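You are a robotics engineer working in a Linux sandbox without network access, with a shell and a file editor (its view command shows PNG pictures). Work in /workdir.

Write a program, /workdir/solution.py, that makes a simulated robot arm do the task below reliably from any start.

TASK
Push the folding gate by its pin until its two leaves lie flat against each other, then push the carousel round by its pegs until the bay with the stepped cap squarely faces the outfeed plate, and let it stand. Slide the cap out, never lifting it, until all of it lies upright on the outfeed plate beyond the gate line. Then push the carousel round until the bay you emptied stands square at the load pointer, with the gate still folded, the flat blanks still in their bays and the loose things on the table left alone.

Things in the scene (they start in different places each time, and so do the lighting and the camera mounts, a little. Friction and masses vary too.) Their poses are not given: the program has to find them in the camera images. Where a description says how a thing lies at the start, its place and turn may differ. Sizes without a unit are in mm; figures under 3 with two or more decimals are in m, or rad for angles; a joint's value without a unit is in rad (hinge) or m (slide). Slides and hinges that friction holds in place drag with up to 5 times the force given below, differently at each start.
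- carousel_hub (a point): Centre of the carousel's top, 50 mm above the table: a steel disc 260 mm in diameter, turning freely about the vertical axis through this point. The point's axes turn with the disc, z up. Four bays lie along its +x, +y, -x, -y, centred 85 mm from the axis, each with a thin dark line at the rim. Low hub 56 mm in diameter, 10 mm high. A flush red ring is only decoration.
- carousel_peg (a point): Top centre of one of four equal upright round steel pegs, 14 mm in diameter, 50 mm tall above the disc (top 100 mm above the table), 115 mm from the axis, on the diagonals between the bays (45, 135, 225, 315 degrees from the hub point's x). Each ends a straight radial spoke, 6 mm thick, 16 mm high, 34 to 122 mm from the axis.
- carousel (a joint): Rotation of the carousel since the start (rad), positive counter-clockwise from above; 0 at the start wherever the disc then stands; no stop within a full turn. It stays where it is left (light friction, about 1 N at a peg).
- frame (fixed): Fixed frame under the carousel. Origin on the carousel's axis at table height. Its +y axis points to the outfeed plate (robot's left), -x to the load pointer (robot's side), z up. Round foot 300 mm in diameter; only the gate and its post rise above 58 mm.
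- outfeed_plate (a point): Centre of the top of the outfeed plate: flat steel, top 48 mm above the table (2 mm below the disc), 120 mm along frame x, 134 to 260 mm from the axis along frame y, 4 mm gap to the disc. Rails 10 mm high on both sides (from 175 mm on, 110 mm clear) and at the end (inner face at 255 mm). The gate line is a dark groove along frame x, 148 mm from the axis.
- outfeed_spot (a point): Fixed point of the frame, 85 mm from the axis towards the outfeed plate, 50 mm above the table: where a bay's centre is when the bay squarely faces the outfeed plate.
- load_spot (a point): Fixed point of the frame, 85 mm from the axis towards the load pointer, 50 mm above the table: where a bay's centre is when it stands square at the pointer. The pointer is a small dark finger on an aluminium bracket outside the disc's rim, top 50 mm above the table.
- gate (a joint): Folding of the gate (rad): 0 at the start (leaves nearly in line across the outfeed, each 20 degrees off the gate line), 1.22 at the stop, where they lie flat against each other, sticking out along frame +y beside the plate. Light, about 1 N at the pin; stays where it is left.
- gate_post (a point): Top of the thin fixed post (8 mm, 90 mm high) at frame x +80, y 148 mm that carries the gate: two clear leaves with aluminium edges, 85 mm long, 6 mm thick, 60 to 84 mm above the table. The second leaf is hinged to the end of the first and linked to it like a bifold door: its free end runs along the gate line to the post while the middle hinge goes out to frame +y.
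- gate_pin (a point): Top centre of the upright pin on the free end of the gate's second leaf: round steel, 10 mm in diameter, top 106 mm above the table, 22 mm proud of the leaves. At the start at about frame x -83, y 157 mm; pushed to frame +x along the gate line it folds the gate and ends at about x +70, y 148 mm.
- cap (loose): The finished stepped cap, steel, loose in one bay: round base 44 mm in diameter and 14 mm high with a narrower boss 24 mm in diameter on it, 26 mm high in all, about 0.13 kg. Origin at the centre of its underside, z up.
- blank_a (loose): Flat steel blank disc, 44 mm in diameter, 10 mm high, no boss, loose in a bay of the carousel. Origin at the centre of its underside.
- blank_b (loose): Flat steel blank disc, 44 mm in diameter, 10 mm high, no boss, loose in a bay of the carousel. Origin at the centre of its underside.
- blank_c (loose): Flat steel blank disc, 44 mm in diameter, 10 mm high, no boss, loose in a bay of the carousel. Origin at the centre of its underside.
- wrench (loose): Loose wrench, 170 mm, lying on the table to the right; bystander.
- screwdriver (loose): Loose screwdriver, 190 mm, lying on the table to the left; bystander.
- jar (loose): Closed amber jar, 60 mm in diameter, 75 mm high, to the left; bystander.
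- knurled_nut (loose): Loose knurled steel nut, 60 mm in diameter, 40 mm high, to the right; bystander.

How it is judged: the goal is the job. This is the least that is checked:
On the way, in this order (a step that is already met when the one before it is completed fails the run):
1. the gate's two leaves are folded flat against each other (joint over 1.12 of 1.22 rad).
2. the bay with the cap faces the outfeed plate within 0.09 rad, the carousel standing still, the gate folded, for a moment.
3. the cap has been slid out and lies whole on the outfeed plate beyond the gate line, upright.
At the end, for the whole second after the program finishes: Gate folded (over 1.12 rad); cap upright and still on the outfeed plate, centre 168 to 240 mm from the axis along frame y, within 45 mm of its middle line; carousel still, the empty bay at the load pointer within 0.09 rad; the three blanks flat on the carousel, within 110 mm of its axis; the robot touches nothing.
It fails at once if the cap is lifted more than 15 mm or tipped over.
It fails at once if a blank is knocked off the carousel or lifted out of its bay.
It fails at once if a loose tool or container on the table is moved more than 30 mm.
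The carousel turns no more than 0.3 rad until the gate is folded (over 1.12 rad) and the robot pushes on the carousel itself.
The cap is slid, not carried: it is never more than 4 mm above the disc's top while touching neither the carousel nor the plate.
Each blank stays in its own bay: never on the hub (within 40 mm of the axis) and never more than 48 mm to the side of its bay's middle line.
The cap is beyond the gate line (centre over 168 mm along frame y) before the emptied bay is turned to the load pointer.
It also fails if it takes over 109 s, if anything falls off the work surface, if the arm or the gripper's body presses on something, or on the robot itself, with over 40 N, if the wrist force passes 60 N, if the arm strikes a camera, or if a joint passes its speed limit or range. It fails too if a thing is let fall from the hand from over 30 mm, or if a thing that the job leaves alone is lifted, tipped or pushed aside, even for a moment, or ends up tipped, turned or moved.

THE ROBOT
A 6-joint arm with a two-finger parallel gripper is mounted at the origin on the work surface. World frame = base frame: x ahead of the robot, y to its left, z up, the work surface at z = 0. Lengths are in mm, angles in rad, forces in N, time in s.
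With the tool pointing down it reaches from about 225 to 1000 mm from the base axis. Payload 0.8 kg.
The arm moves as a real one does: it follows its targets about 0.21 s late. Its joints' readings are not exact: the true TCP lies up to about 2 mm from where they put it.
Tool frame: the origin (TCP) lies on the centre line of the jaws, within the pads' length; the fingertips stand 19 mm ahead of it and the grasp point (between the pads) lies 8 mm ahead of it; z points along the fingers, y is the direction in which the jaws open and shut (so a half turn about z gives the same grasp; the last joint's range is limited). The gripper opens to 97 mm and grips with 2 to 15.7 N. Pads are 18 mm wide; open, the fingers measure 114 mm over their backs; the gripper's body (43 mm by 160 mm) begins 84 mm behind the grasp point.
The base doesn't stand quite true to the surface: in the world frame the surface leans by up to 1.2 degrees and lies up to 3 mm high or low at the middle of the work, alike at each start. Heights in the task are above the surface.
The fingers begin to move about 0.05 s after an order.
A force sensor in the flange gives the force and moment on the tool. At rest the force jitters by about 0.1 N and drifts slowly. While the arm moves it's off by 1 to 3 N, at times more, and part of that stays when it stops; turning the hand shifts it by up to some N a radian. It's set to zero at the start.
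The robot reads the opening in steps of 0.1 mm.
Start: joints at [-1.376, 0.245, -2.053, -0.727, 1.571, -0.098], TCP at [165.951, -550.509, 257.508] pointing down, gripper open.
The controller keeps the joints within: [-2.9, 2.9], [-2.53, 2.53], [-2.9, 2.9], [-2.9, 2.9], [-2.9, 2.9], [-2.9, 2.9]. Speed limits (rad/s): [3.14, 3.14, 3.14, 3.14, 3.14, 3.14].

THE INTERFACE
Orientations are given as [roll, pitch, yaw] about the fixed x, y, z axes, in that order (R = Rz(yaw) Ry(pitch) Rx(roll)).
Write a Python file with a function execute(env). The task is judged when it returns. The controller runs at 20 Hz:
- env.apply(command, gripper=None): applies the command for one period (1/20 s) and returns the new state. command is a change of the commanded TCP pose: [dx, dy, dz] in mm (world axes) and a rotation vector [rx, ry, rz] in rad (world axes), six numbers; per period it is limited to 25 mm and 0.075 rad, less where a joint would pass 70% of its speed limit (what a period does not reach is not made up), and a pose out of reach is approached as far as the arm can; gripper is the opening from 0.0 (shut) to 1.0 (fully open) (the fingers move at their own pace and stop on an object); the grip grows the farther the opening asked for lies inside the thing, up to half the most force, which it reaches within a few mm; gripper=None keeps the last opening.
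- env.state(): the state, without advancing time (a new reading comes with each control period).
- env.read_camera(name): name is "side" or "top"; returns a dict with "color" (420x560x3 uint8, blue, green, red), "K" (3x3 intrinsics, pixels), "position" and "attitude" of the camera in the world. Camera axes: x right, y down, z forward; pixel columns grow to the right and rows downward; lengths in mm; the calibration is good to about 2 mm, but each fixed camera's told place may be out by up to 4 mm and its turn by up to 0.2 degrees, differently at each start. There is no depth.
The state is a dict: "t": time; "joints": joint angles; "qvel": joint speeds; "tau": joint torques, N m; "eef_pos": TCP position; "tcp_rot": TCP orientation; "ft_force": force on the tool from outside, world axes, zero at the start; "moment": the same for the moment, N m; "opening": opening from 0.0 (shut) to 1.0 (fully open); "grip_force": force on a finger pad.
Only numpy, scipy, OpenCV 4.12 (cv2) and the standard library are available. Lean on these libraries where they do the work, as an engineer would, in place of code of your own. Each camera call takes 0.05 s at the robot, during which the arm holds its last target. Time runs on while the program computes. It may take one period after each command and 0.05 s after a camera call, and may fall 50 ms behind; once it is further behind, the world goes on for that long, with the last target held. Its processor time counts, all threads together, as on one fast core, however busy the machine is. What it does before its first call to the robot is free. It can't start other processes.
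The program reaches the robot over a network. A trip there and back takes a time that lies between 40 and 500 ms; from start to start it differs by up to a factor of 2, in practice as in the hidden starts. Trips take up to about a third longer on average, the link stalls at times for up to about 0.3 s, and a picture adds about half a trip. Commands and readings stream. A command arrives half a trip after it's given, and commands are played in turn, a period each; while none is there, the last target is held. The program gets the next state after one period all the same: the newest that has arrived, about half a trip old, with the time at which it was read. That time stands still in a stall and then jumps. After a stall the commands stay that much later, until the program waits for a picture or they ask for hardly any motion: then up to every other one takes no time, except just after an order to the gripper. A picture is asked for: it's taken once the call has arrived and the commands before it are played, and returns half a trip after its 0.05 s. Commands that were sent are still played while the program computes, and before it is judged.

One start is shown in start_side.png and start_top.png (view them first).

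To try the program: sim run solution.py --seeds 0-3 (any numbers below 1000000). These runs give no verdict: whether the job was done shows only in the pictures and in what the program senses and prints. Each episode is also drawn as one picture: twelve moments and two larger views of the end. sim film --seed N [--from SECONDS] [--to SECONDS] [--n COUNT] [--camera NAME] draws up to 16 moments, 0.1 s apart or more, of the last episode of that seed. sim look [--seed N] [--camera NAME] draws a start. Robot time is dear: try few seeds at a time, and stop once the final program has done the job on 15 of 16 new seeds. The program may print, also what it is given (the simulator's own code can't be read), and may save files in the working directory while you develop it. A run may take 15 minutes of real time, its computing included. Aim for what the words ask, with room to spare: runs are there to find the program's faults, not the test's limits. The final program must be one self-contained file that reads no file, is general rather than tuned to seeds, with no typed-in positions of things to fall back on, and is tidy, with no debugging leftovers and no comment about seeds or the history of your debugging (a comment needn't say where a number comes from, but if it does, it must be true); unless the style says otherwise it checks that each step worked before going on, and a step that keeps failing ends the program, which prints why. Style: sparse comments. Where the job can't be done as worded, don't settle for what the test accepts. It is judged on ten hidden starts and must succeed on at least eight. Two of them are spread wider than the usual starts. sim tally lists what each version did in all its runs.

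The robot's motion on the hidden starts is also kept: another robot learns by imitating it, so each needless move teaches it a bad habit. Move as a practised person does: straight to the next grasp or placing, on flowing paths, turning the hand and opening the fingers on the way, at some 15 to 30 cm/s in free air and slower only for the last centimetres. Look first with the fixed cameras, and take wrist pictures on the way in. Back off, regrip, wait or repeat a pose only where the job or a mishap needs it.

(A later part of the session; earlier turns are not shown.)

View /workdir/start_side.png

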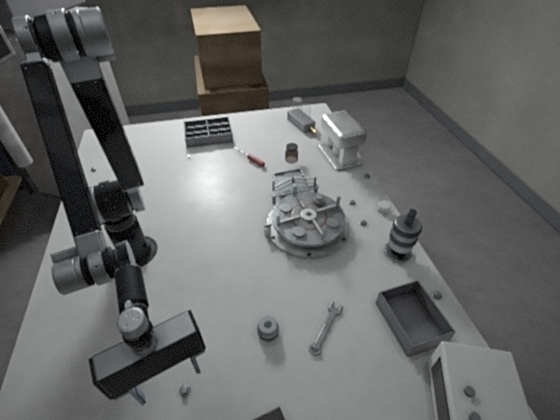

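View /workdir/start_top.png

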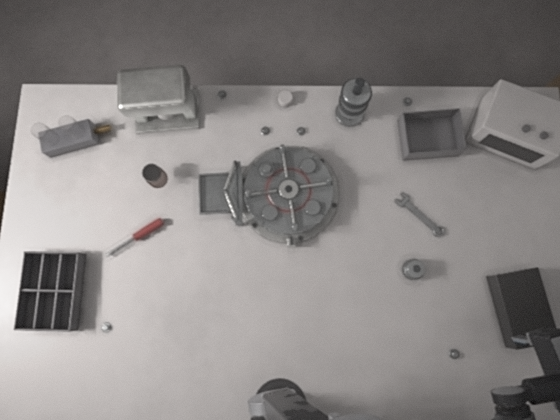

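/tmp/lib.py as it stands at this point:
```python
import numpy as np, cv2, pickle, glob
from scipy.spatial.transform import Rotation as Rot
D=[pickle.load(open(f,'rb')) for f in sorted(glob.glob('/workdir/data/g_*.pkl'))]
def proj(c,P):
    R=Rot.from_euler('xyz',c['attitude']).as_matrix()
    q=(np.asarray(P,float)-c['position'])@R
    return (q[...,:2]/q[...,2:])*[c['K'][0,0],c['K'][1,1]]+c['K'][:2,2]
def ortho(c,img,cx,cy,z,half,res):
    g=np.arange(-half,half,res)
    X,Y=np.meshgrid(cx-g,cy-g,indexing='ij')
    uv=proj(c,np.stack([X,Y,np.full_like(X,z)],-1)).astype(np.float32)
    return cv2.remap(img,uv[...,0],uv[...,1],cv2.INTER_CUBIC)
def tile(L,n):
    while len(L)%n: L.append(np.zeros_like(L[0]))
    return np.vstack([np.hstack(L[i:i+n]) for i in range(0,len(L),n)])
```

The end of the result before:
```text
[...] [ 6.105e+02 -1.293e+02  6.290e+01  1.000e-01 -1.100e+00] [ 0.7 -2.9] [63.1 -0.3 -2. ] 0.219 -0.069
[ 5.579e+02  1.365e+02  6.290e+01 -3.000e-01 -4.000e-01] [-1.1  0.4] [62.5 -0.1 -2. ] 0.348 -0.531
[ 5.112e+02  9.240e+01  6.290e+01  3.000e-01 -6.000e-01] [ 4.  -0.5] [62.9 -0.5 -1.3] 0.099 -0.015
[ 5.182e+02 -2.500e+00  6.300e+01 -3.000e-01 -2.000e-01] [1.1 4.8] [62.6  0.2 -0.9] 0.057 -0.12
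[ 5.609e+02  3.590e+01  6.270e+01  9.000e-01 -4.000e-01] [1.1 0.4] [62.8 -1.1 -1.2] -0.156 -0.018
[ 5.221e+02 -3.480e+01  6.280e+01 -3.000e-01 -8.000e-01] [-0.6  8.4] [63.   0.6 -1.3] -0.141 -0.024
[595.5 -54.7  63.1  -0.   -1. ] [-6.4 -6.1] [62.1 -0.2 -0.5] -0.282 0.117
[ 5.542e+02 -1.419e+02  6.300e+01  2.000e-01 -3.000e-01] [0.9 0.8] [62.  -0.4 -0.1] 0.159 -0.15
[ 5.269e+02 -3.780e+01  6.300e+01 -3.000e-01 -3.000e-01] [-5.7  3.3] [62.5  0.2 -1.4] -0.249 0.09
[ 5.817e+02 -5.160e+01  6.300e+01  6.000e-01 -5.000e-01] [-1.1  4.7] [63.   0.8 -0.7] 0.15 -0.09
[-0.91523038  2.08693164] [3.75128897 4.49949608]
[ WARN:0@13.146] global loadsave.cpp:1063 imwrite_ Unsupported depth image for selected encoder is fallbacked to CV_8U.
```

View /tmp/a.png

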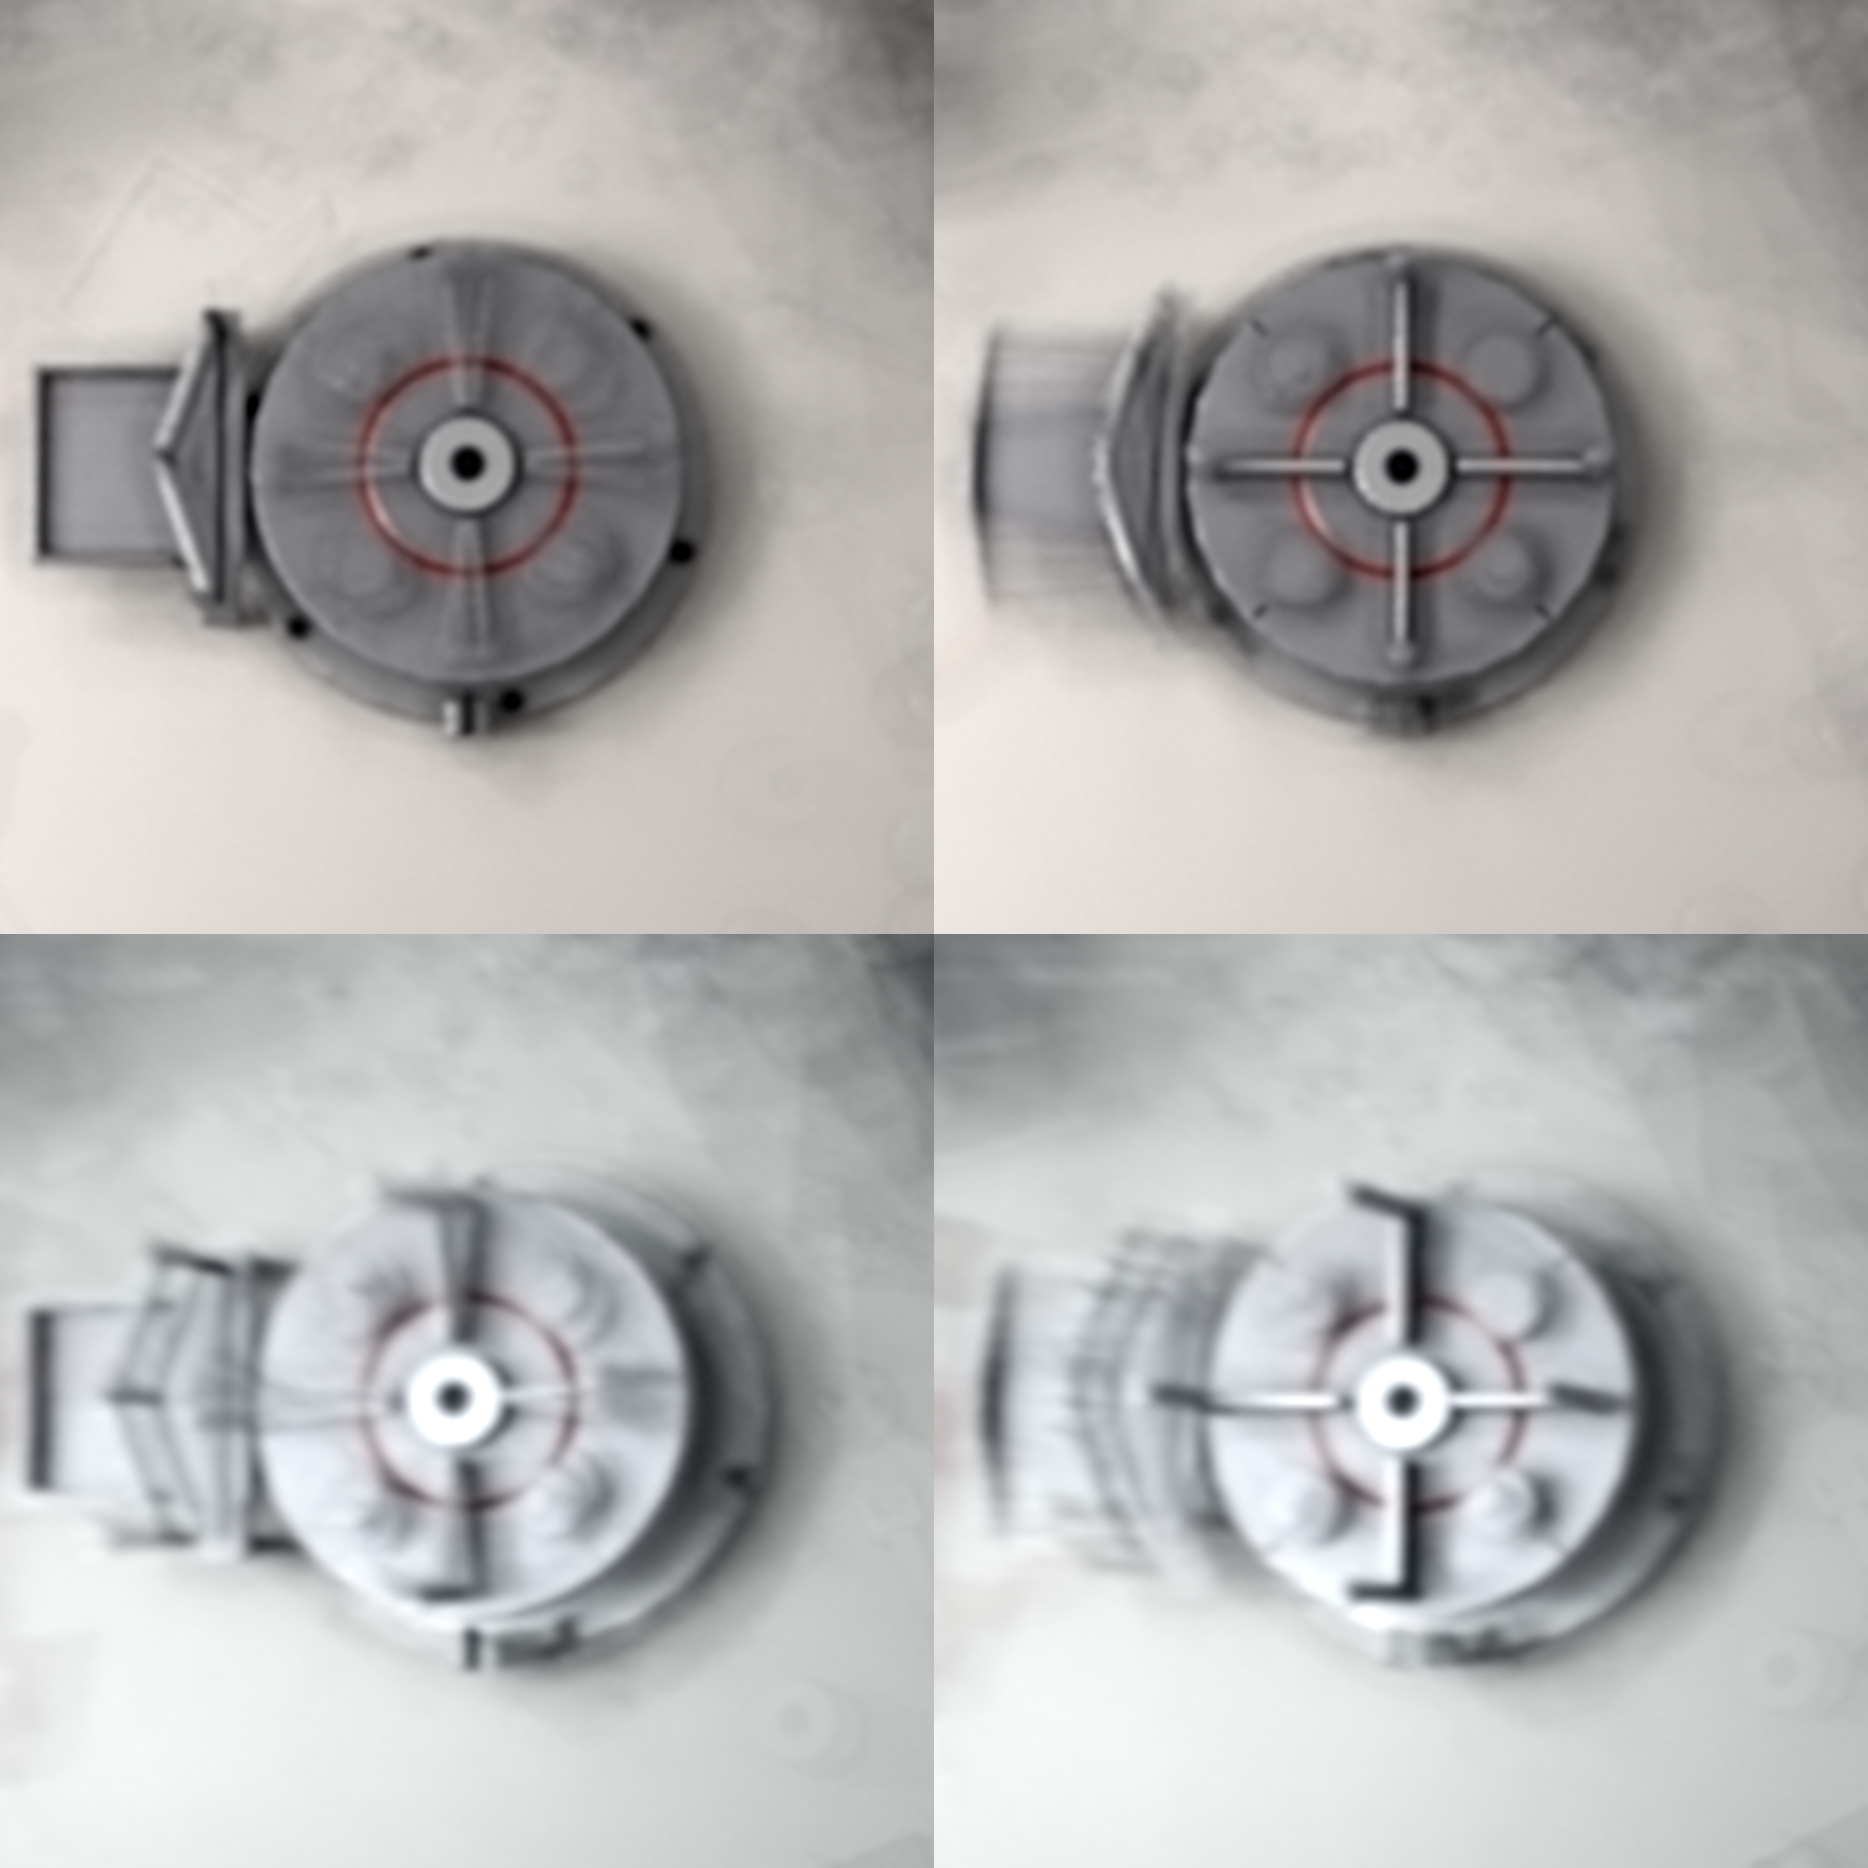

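```bash
cd /workdir; cat > probe.py <<'E'
import numpy as np, pickle
from scipy.spatial.transform import Rotation as Rot
def execute(env):
    s=env.state(); cur=np.r_[165.951,-550.509,257.508,-1.278]; log=[]; pics=[]
    def step(p,g=None):
        nonlocal cur,s
        d=p-cur; s=env.apply([*d[:3],0,0,d[3]],g); cur=p.copy()
        log.append(np.r_[s['t'],cur,s['eef_pos'],s['ft_force'],s['tcp_rot'],s['opening']])
    def go(p,g=None,v=220):
        p=np.array(p,float);a=cur.copy();n=int(max(np.linalg.norm(p[:3]-a[:3])/v*1.5,abs(p[3]-a[3])*1.3,.4)*20)
        for i in range(1,n+1):
            u=i/n; step(a+(p-a)*u*u*(3-2*u),g)
    def wait(n):
        for i in range(n): step(cur)
    go([330,-620,620,-1.278+1.04],0.0); wait(10); pics.append((env.read_camera('side'),env.state()))
    go([330,-620,620,-1.278+1.04-1.57],0.0); wait(10); pics.append((env.read_camera('side'),env.state()))
    go([380,-200,200,-1.57])
    for x,y in [(600,-210),(380,-200),(380,200),(620,213)]:
        h=48 if y==213 else 0
        go([x,y,170,-1.57]); go([x,y,19+h+10,-1.57]); wait(14); f0=s['ft_force'].copy()
        for i in range(120):
            step(cur-[0,0,.2,0])
            if s['ft_force'][2]-f0[2]>4: break
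        wait(12); print(x,y,cur,s['eef_pos'],s['ft_force']-f0)
        go([x,y,170,-1.57])
    pickle.dump((np.array(log),pics),open('data/probe.pk','wb'))
E
sim run probe.py --seeds 2; cd /tmp; python3 -c "
from lib import *
np.set_printoptions(suppress=True,precision=2,linewidth=200)
L,p=pickle.load(open('/workdir/data/probe.pk','rb'))
o=[]
for c,s in p:
    u=proj(c,s['eef_pos']).astype(int);print(u,s['eef_pos']);o.append(c['color'])
cv2.imwrite('a.png',cv2.resize(np.hstack(o),None,fx=1.7,fy=1.7))
for r in L[::2]:
    if r[10]>1.2 and r[7]<80: print(r[:11])
"
```

View /tmp/a.png

```text
seed 2: ran (40.18 s)
  peaks (forces smoothed over 0.04 s; joint_speed as a share of its limit): {'wrist_N': 34.04, 'joint_speed': 0.37}
  printed:
    600 -210 [ 600.   -210.     19.     -1.57] [ 599.61160802 -209.41795244   20.41890095] [-12.01405827   5.7977305   17.07788074]
    380 -200 [ 380.   -200.     21.8    -1.57] [ 379.17315816 -199.47839311   23.22444872] [-14.78398166  10.00102726  29.02183459]
    380 200 [380.   200.    22.    -1.57] [379.32510203 199.98650225  23.61932596] [-10.71003503  -4.03504201  23.11390746]
    620 213 [620.   213.    66.8   -1.57] [620.0195047  213.04331867  68.53388788] [-8.86645949 -2.00860323 14.284368  ]
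seed 2 drawn, picture: /workdir/pics/film_25_2.png
1 run
[242 291] [ 329.92 -619.92  620.08]
[242 291] [ 330.   -620.    620.01]
[  16.05  600.   -210.     19.     -1.57  599.55 -209.39   20.51   -3.52    1.03    5.42]
[  16.15  600.   -210.     19.     -1.57  599.57 -209.4    20.48   -6.04    2.09    8.91]
[  16.25  600.   -210.     19.     -1.57  599.58 -209.41   20.45   -8.44    3.15   12.11]
[  16.35  600.   -210.     19.     -1.57  599.6  -209.42   20.43  -10.53    4.2    15.29]
[  16.45  600.   -210.     19.     -1.57  599.61 -209.41   20.42  -11.91    4.58   16.4 ]
[  16.55  600.   -210.     19.     -1.57  599.6  -209.41   20.41  -12.11    4.8    16.95]
[  16.65  600.   -210.     19.     -1.57  599.61 -209.42   20.42  -12.61    4.92   17.2 ]
[  16.75  600.   -210.     23.23   -1.57  599.61 -209.42   20.41  -12.55    4.99   17.19]
[  16.85  600.   -210.     34.7    -1.57  599.61 -209.42   20.42  -12.57    4.86   17.29]
[  16.95  600.   -210.     51.62   -1.57  599.61 -209.42   20.42  -12.61    4.92   17.01]
[  17.05  600.   -210.     72.15   -1.57  599.61 -209.42   20.41  -12.62    4.85   17.22]
[  22.65  380.   -200.     21.8    -1.57  379.15 -199.46   23.33   -4.88    1.68    9.53]
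[  22.75  380.   -200.     21.8    -1.57  379.17 -199.47   23.28   -8.3     4.19   16.12]
[  22.85  380.   -200.     21.8    -1.57  379.18 -199.48   23.25  -12.38    7.     23.21]
[  22.95  380.   -200.     21.8    -1.57  379.19 -199.49   23.22  -15.27    9.43   28.61]
[  23.04  380.   -200.     21.8    -1.57  379.18 -199.48   23.23  -15.03    9.05   28.58]
[  23.15  380.   -200.     21.8    -1.57  379.18 -199.48   23.23  -15.24    8.85   29.14]
[  23.25  380.   -200.     22.87   -1.57  379.18 -199.48   23.22  -15.12    9.1    29.23]
[  23.35  380.   -200.     30.8    -1.57  379.18 -199.48   23.22  -15.24    9.     29.3 ]
[  23.45  380.   -200.     44.96   -1.57  379.17 -199.48   23.22  -15.3     8.99   29.23]
[  23.55  380.   -200.     63.56   -1.57  379.17 -199.47   23.22  -15.      8.75   28.82]
[ 30.25 380.   200.    22.2   -1.57 379.34 199.99  23.74  -1.59  -0.98   3.1 ]
[ 30.35 380.   200.    22.    -1.57 379.37 200.    23.68  -6.31  -3.15  11.31]
[ 30.45 380.   200.    22.    -1.57 379.36 200.    23.66  -7.72  -3.91  14.84]
[ 30.55 380.   200.    22.    -1.57 379.35 199.99  23.63  -9.27  -4.31  19.29]
[ 30.65 380.   200.    22.    -1.57 379.33 199.99  23.62 -10.43  -4.83  22.23]
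[ 30.75 380.   200.    22.    -1.57 379.33 199.99  23.62 -10.5   -4.97  23.15]
[ 30.85 380.   200.    22.    -1.57 379.33 199.99  23.62 -10.67  -4.8   23.35]
[ 30.95 380.   200.    23.07  -1.57 379.33 199.99  23.62 -10.51  -5.    23.44]
[ 31.05 380.   200.    30.99  -1.57 379.32 199.99  23.61 -10.67  -5.13  23.41]
[ 31.15 380.   200.    45.13  -1.57 379.33 199.98  23.61 -10.61  -4.73  23.74]
[ 31.25 380.   200.    63.7   -1.57 379.32 199.99  23.61 -10.07  -4.91  23.29]
[ 31.34 380.   200.    84.94  -1.57 378.77 199.76  23.76   1.73  -1.21   1.96]
[ 37.35 620.   213.    66.8   -1.57 620.   213.04  68.61  -2.49  -0.72   4.32]
[ 37.45 620.   213.    66.8   -1.57 619.99 213.04  68.62  -2.48  -0.87   3.93]
[ 37.55 620.   213.    66.8   -1.57 620.02 213.05  68.56  -6.64  -2.07  10.56]
[ 37.65 620.   213.    66.8   -1.57 620.02 213.04  68.54  -7.81  -2.65  12.43]
[ 37.75 620.   213.    66.8   -1.57 620.02 213.05  68.53  -8.71  -2.78  13.83]
[ 37.85 620.   213.    66.8   -1.57 620.02 213.05  68.54  -8.89  -2.91  14.25]
[ 37.95 620.   213.    66.8   -1.57 620.02 213.04  68.53  -9.24  -2.99  14.32]
[ 38.05 620.   213.    72.52  -1.57 620.02 213.05  68.54  -9.    -3.01  14.39]
[ 38.15 620.   213.    87.26  -1.57 620.02 213.05  68.54  -8.95  -3.14  14.58]
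[ 38.25 620.   213.   107.42  -1.57 620.02 213.05  68.54  -9.26  -2.86  14.64]
[ 38.35 620.   213.   129.38  -1.57 620.02 213.05  68.53  -9.14  -3.07  14.38]
```

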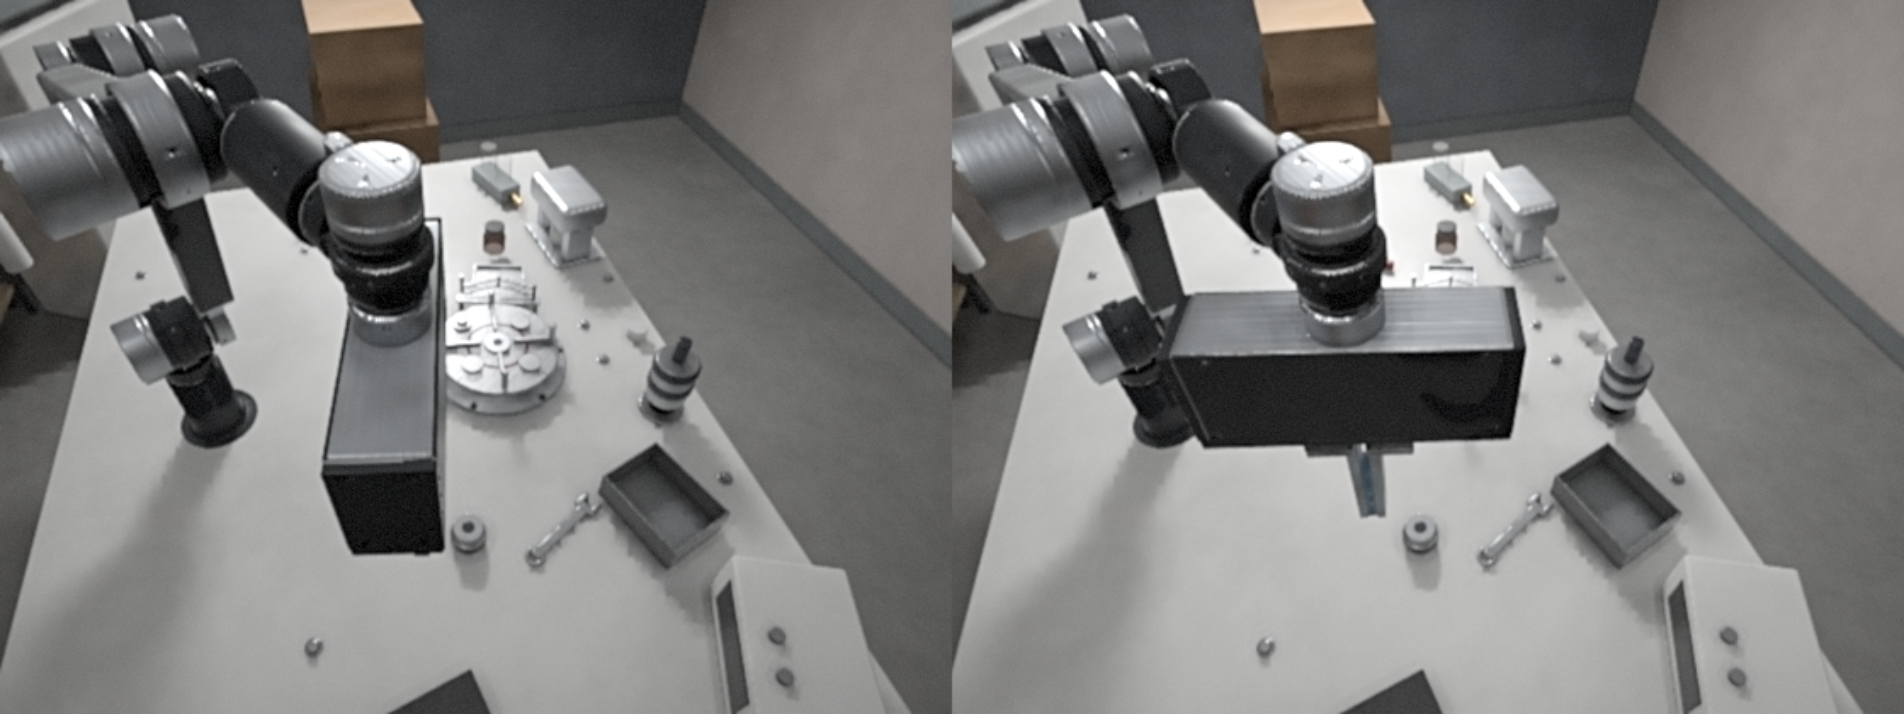

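```bash
cd /workdir; cat > /tmp/vis.py <<'E'
import cv2
import numpy as np
from scipy.ndimage import map_coordinates
from scipy.spatial.transform import Rotation

QUARTER = np.pi / 2
DISC_Z, PLATE_Z, HUB_Z, SPOKE_Z = 50.0, 48.0, 60.0, 66.0
RING_R, BAY_R = 63.0, 85.0
SURFACE_Z0, SURFACE_SLOPE = 9.5, np.array([-0.013, 0.001])

class Failure(Exception):
    pass

def unit(a):
    return np.stack([np.cos(a), np.sin(a)], -1)

def turned(p, a):
    c, s = np.cos(a), np.sin(a)
    return np.stack([c * p[..., 0] - s * p[..., 1], s * p[..., 0] + c * p[..., 1]], -1)

def wrap(a, period=2 * np.pi):
    return (a + period / 2) % period - period / 2

def grid(half, step):
    g = np.arange(-half, half + step / 2, step)
    return np.stack(np.meshgrid(g, g, indexing="ij"), -1)

def circle(n):
    return unit(np.arange(n) * 2 * np.pi / n)

def to_world(xy, height):
    z = SURFACE_Z0 + xy @ SURFACE_SLOPE + height
    return np.concatenate([xy, z[..., None]], -1)

class View:
    def __init__(self, shot):
        self.K, self.position = np.asarray(shot["K"]), np.asarray(shot["position"])
        self.R = Rotation.from_euler("xyz", shot["attitude"]).as_matrix()
        b, g, r = cv2.split(shot["color"].astype(np.float32))
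        self.gray = np.log((b + g + r) / 3 + 10)
        self.red = r - (b + g) / 2
        self.origin, self.yaw = np.zeros(2), 0.0
    def sample(self, xy, height, image=None):
        q = (to_world(self.origin + turned(xy, self.yaw), height) - self.position) @ self.R @ self.K.T
        return map_coordinates(self.gray if image is None else image,
                               [q[..., 1] / q[..., 2], q[..., 0] / q[..., 2]], order=1, mode="nearest")

def find_ring(view):
    xy = grid(400, 2.5) + [600, 0]
    red = view.sample(xy, DISC_Z, view.red)
    red = np.clip(red - cv2.blur(red, (11, 11)), -6, 6)
    kernel = (abs(np.linalg.norm(grid(70, 2.5), axis=-1) - RING_R) < 2.5).astype(np.float32)
    score = cv2.filter2D(red, -1, kernel / kernel.sum())
    return xy.reshape(-1, 2)[score.argmax()], score.max(), np.sort(cv2.dilate(score,np.ones((41,41)))[cv2.dilate(score,np.ones((41,41)))==score])[-2]

def find_hub(view, guess, reach):
    step = 0.5
    xy = grid(reach + 24, step) + guess
    r = np.linalg.norm(grid(24, step), axis=-1)
    template = np.clip((r - 6) / 7, 0, 1).astype(np.float32)
    score = cv2.matchTemplate(view.sample(xy, HUB_Z), template, cv2.TM_CCOEFF_NORMED, mask=(r < 23).astype(np.float32))
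    return guess + grid(reach, step).reshape(-1, 2)[score.argmax()], score.max()
E
cd /tmp; cat > p2.py <<'E'
from lib import *
from vis import *
np.set_printoptions(suppress=True,precision=2,linewidth=200)
res=np.load('res.npy')
V=[]
for d,r in zip(D,res):
    t,s=View(d['top'][0]),View(d['side'][0])
    c,sc,s2=find_ring(t); a,qa=find_hub(t,c,6); b,qb=find_hub(s,a,18)
    t.origin,s.origin=a,b; V.append((t,s))
    print(a,round(sc,1),round(s2,1),a-r[:2],round(qa,2),b-a,round(qb,2))
dd=np.array([s.origin-t.origin for t,s in V]);print(dd.mean(0),dd.std(0))
ok=[i for i in range(24) if i!=15]
for i in ok:
    for v in V[i]: v.yaw=res[i,10]
# bolts
for z in (4,8,12,16,20,24):
  for k,nm in enumerate(('top','side')):
    out=[]
    for a0 in (-170,-110,-50,130):
        g=grid(25,.5)+138*unit(np.radians(a0))
        m=cv2.GaussianBlur(np.mean([V[i][k].sample(g,z) for i in ok],0),(0,0),4)
        m=m-cv2.GaussianBlur(m,(0,0),14)
        p=g.reshape(-1,2)[m.argmin()];out+=[np.hypot(*p),np.degrees(np.arctan2(p[1],p[0]))]
    print(z,nm,np.array(out))
x=np.arange(-70,71,2.)
print(np.c_[x,np.mean([V[i][0].sample(np.stack(np.meshgrid(x,np.arange(195,245,2.)),-1),52).mean(0) for i in ok],0)].T)
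y=np.arange(240,276,2.)
print(np.c_[y,np.mean([V[i][0].sample(np.stack(np.meshgrid(x[15:-15],y),-1),58).mean(1) for i in ok],0)].T)
E
python3 p2.py
```

```text
[527. -62.] 4.9 0.9 [-1.35 -0.45] 0.99 [  3.  -10.5] 0.98
[ 504.  -168.5] 4.9 2.3 [-0.03  0.27] 0.99 [-4.5 -2.5] 0.98
[581.5   5.5] 4.4 2.2 [-0.29 -1.  ] 0.99 [-1.5  3.5] 0.96
[ 571.5 -138. ] 4.2 1.3 [-0.05 -1.16] 0.99 [-0.5  0. ] 0.97
[580.5  46.5] 4.9 0.7 [ 0.05 -0.89] 0.99 [0. 1.] 0.97
[582.5 -49.5] 4.8 1.2 [-0.64 -0.65] 0.99 [0.5 2. ] 0.98
[599.5 -26.5] 4.5 1.2 [ 0.02 -0.72] 0.99 [-9.5  1.5] 0.86
[549.5 -73. ] 4.9 1.1 [ 0.21 -0.21] 0.99 [3.  3.5] 0.98
[544.5  38.5] 5.1 1.1 [-0.17 -0.74] 0.99 [-2. -4.] 0.96
[530.   47.5] 4.9 2.1 [-0.48 -0.54] 0.99 [-1.  3.] 0.97
[504.  134.5] 4.5 0.5 [-0.67 -0.69] 1.0 [-7.  2.] 0.97
[567.  -76.5] 4.4 0.6 [-0.03 -0.12] 0.99 [5. 2.] 0.98
[518.5  28. ] 5.2 1.3 [-0.71 -0.55] 0.99 [-6.   0.5] 0.96
[523. -71.] 4.8 1.2 [-0.09 -0.29] 0.99 [-1.  7.] 0.97
[ 610. -130.] 4.6 0.6 [-0.5  -0.69] 0.99 [ 0.5 -5.5] 0.93
[557. 136.] 4.5 0.6 [-0.94 -0.45] 0.99 [-1. -3.] 0.97
[511.5  92. ] 4.8 0.6 [ 0.27 -0.41] 0.99 [ 3.5 -4.5] 0.96
[517.5  -3. ] 5.1 2.3 [-0.67 -0.49] 0.99 [1.5 2. ] 0.97
[561.   35.5] 4.8 0.8 [ 0.06 -0.41] 1.0 [-0.5 -2.5] 0.97
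[521.5 -35.5] 4.7 1.9 [-0.58 -0.7 ] 0.99 [-0.5  5. ] 0.97
[595.5 -55.5] 5.4 1.1 [ 0.04 -0.84] 0.99 [-6.5 -7.5] 0.95
[ 554. -142.] 3.7 1.5 [-0.21 -0.07] 0.99 [ 0.5 -1. ] 0.98
[526. -38.] 4.6 0.7 [-0.9  -0.24] 1.0 [-5.  -0.5] 0.97
[582. -52.] 5.1 0.9 [ 0.28 -0.38] 0.99 [-1.   2.5] 0.98
[-1.25 -0.25] [3.5  4.02]
4 top [ 139.63 -168.66  140.48 -108.55  144.09  -48.38  139.95  130.94]
4 side [ 139.56 -171.15  134.8  -109.36  136.13  -46.79  115.21  135.52]
8 top [ 139.63 -168.66  140.17 -108.81  143.05  -48.55  139.9   131.23]
8 side [ 140.14 -169.74  137.17 -109.02  137.66  -47.95  117.    136.38]
12 top [ 140.12 -168.7   139.85 -109.07  142.06  -49.    140.23  131.38]
12 side [ 140.71 -168.54  140.17 -108.81  139.24  -49.08  157.97  124.16]
16 top [ 140.61 -168.74  139.55 -109.33  141.03  -49.17  139.85  131.52]
16 side [ 141.45 -167.15  143.17 -108.61  140.88  -50.19  157.97  124.16]
20 top [ 140.51 -168.94  139.24 -109.6   140.    -49.35  139.81  131.81]
20 side [ 142.14 -165.97  145.7  -108.49  142.88  -51.11  157.69  124.01]
24 top [ 141.01 -168.98  138.94 -109.86  139.35  -49.66  140.15  131.96]
24 side [ 143.03 -164.61  148.7  -108.3   144.22  -52.04  157.13  123.71]
[[-70.   -68.   -66.   -64.   -62.   -60.   -58.   -56.   -54.   -52.   -50.   -48.   -46.   -44.   -42.   -40.   -38.   -36.   -34.   -32.   -30.   -28.   -26.   -24.   -22.   -20.   -18.   -16.
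  -14.   -12.   -10.    -8.    -6.    -4.    -2.     0.     2.     4.     6.     8.    10.    12.    14.    16.    18.    20.    22.    24.    26.    28.    30.    32.    34.    36.    38.    40.
   42.    44.    46.    48.    50.    52.    54.    56.    58.    60.    62.    64.    66.    68.    70.  ]
 [  5.06   5.05   5.03   5.01   4.97   4.91   4.87   4.84   4.83   4.84   4.88   4.92   4.94   4.96   4.96   4.96   4.95   4.96   4.96   4.97   4.97   4.97   4.97   4.97   4.97   4.97   4.97   4.96
    4.96   4.96   4.96   4.96   4.96   4.96   4.96   4.96   4.95   4.95   4.95   4.95   4.95   4.95   4.95   4.95   4.95   4.95   4.95   4.95   4.95   4.95   4.96   4.96   4.95   4.94   4.93   4.93
    4.93   4.93   4.92   4.88   4.82   4.75   4.7    4.71   4.8    4.94   5.06   5.13   5.15   5.15   5.15]]
[[240.   242.   244.   246.   248.   250.   252.   254.   256.   258.   260.   262.   264.   266.   268.   270.   272.   274.  ]
 [  4.92   4.88   4.83   4.75   4.65   4.53   4.48   4.59   4.81   5.     5.11   5.15   5.16   5.16   5.16   5.16   5.16   5.17]]
```

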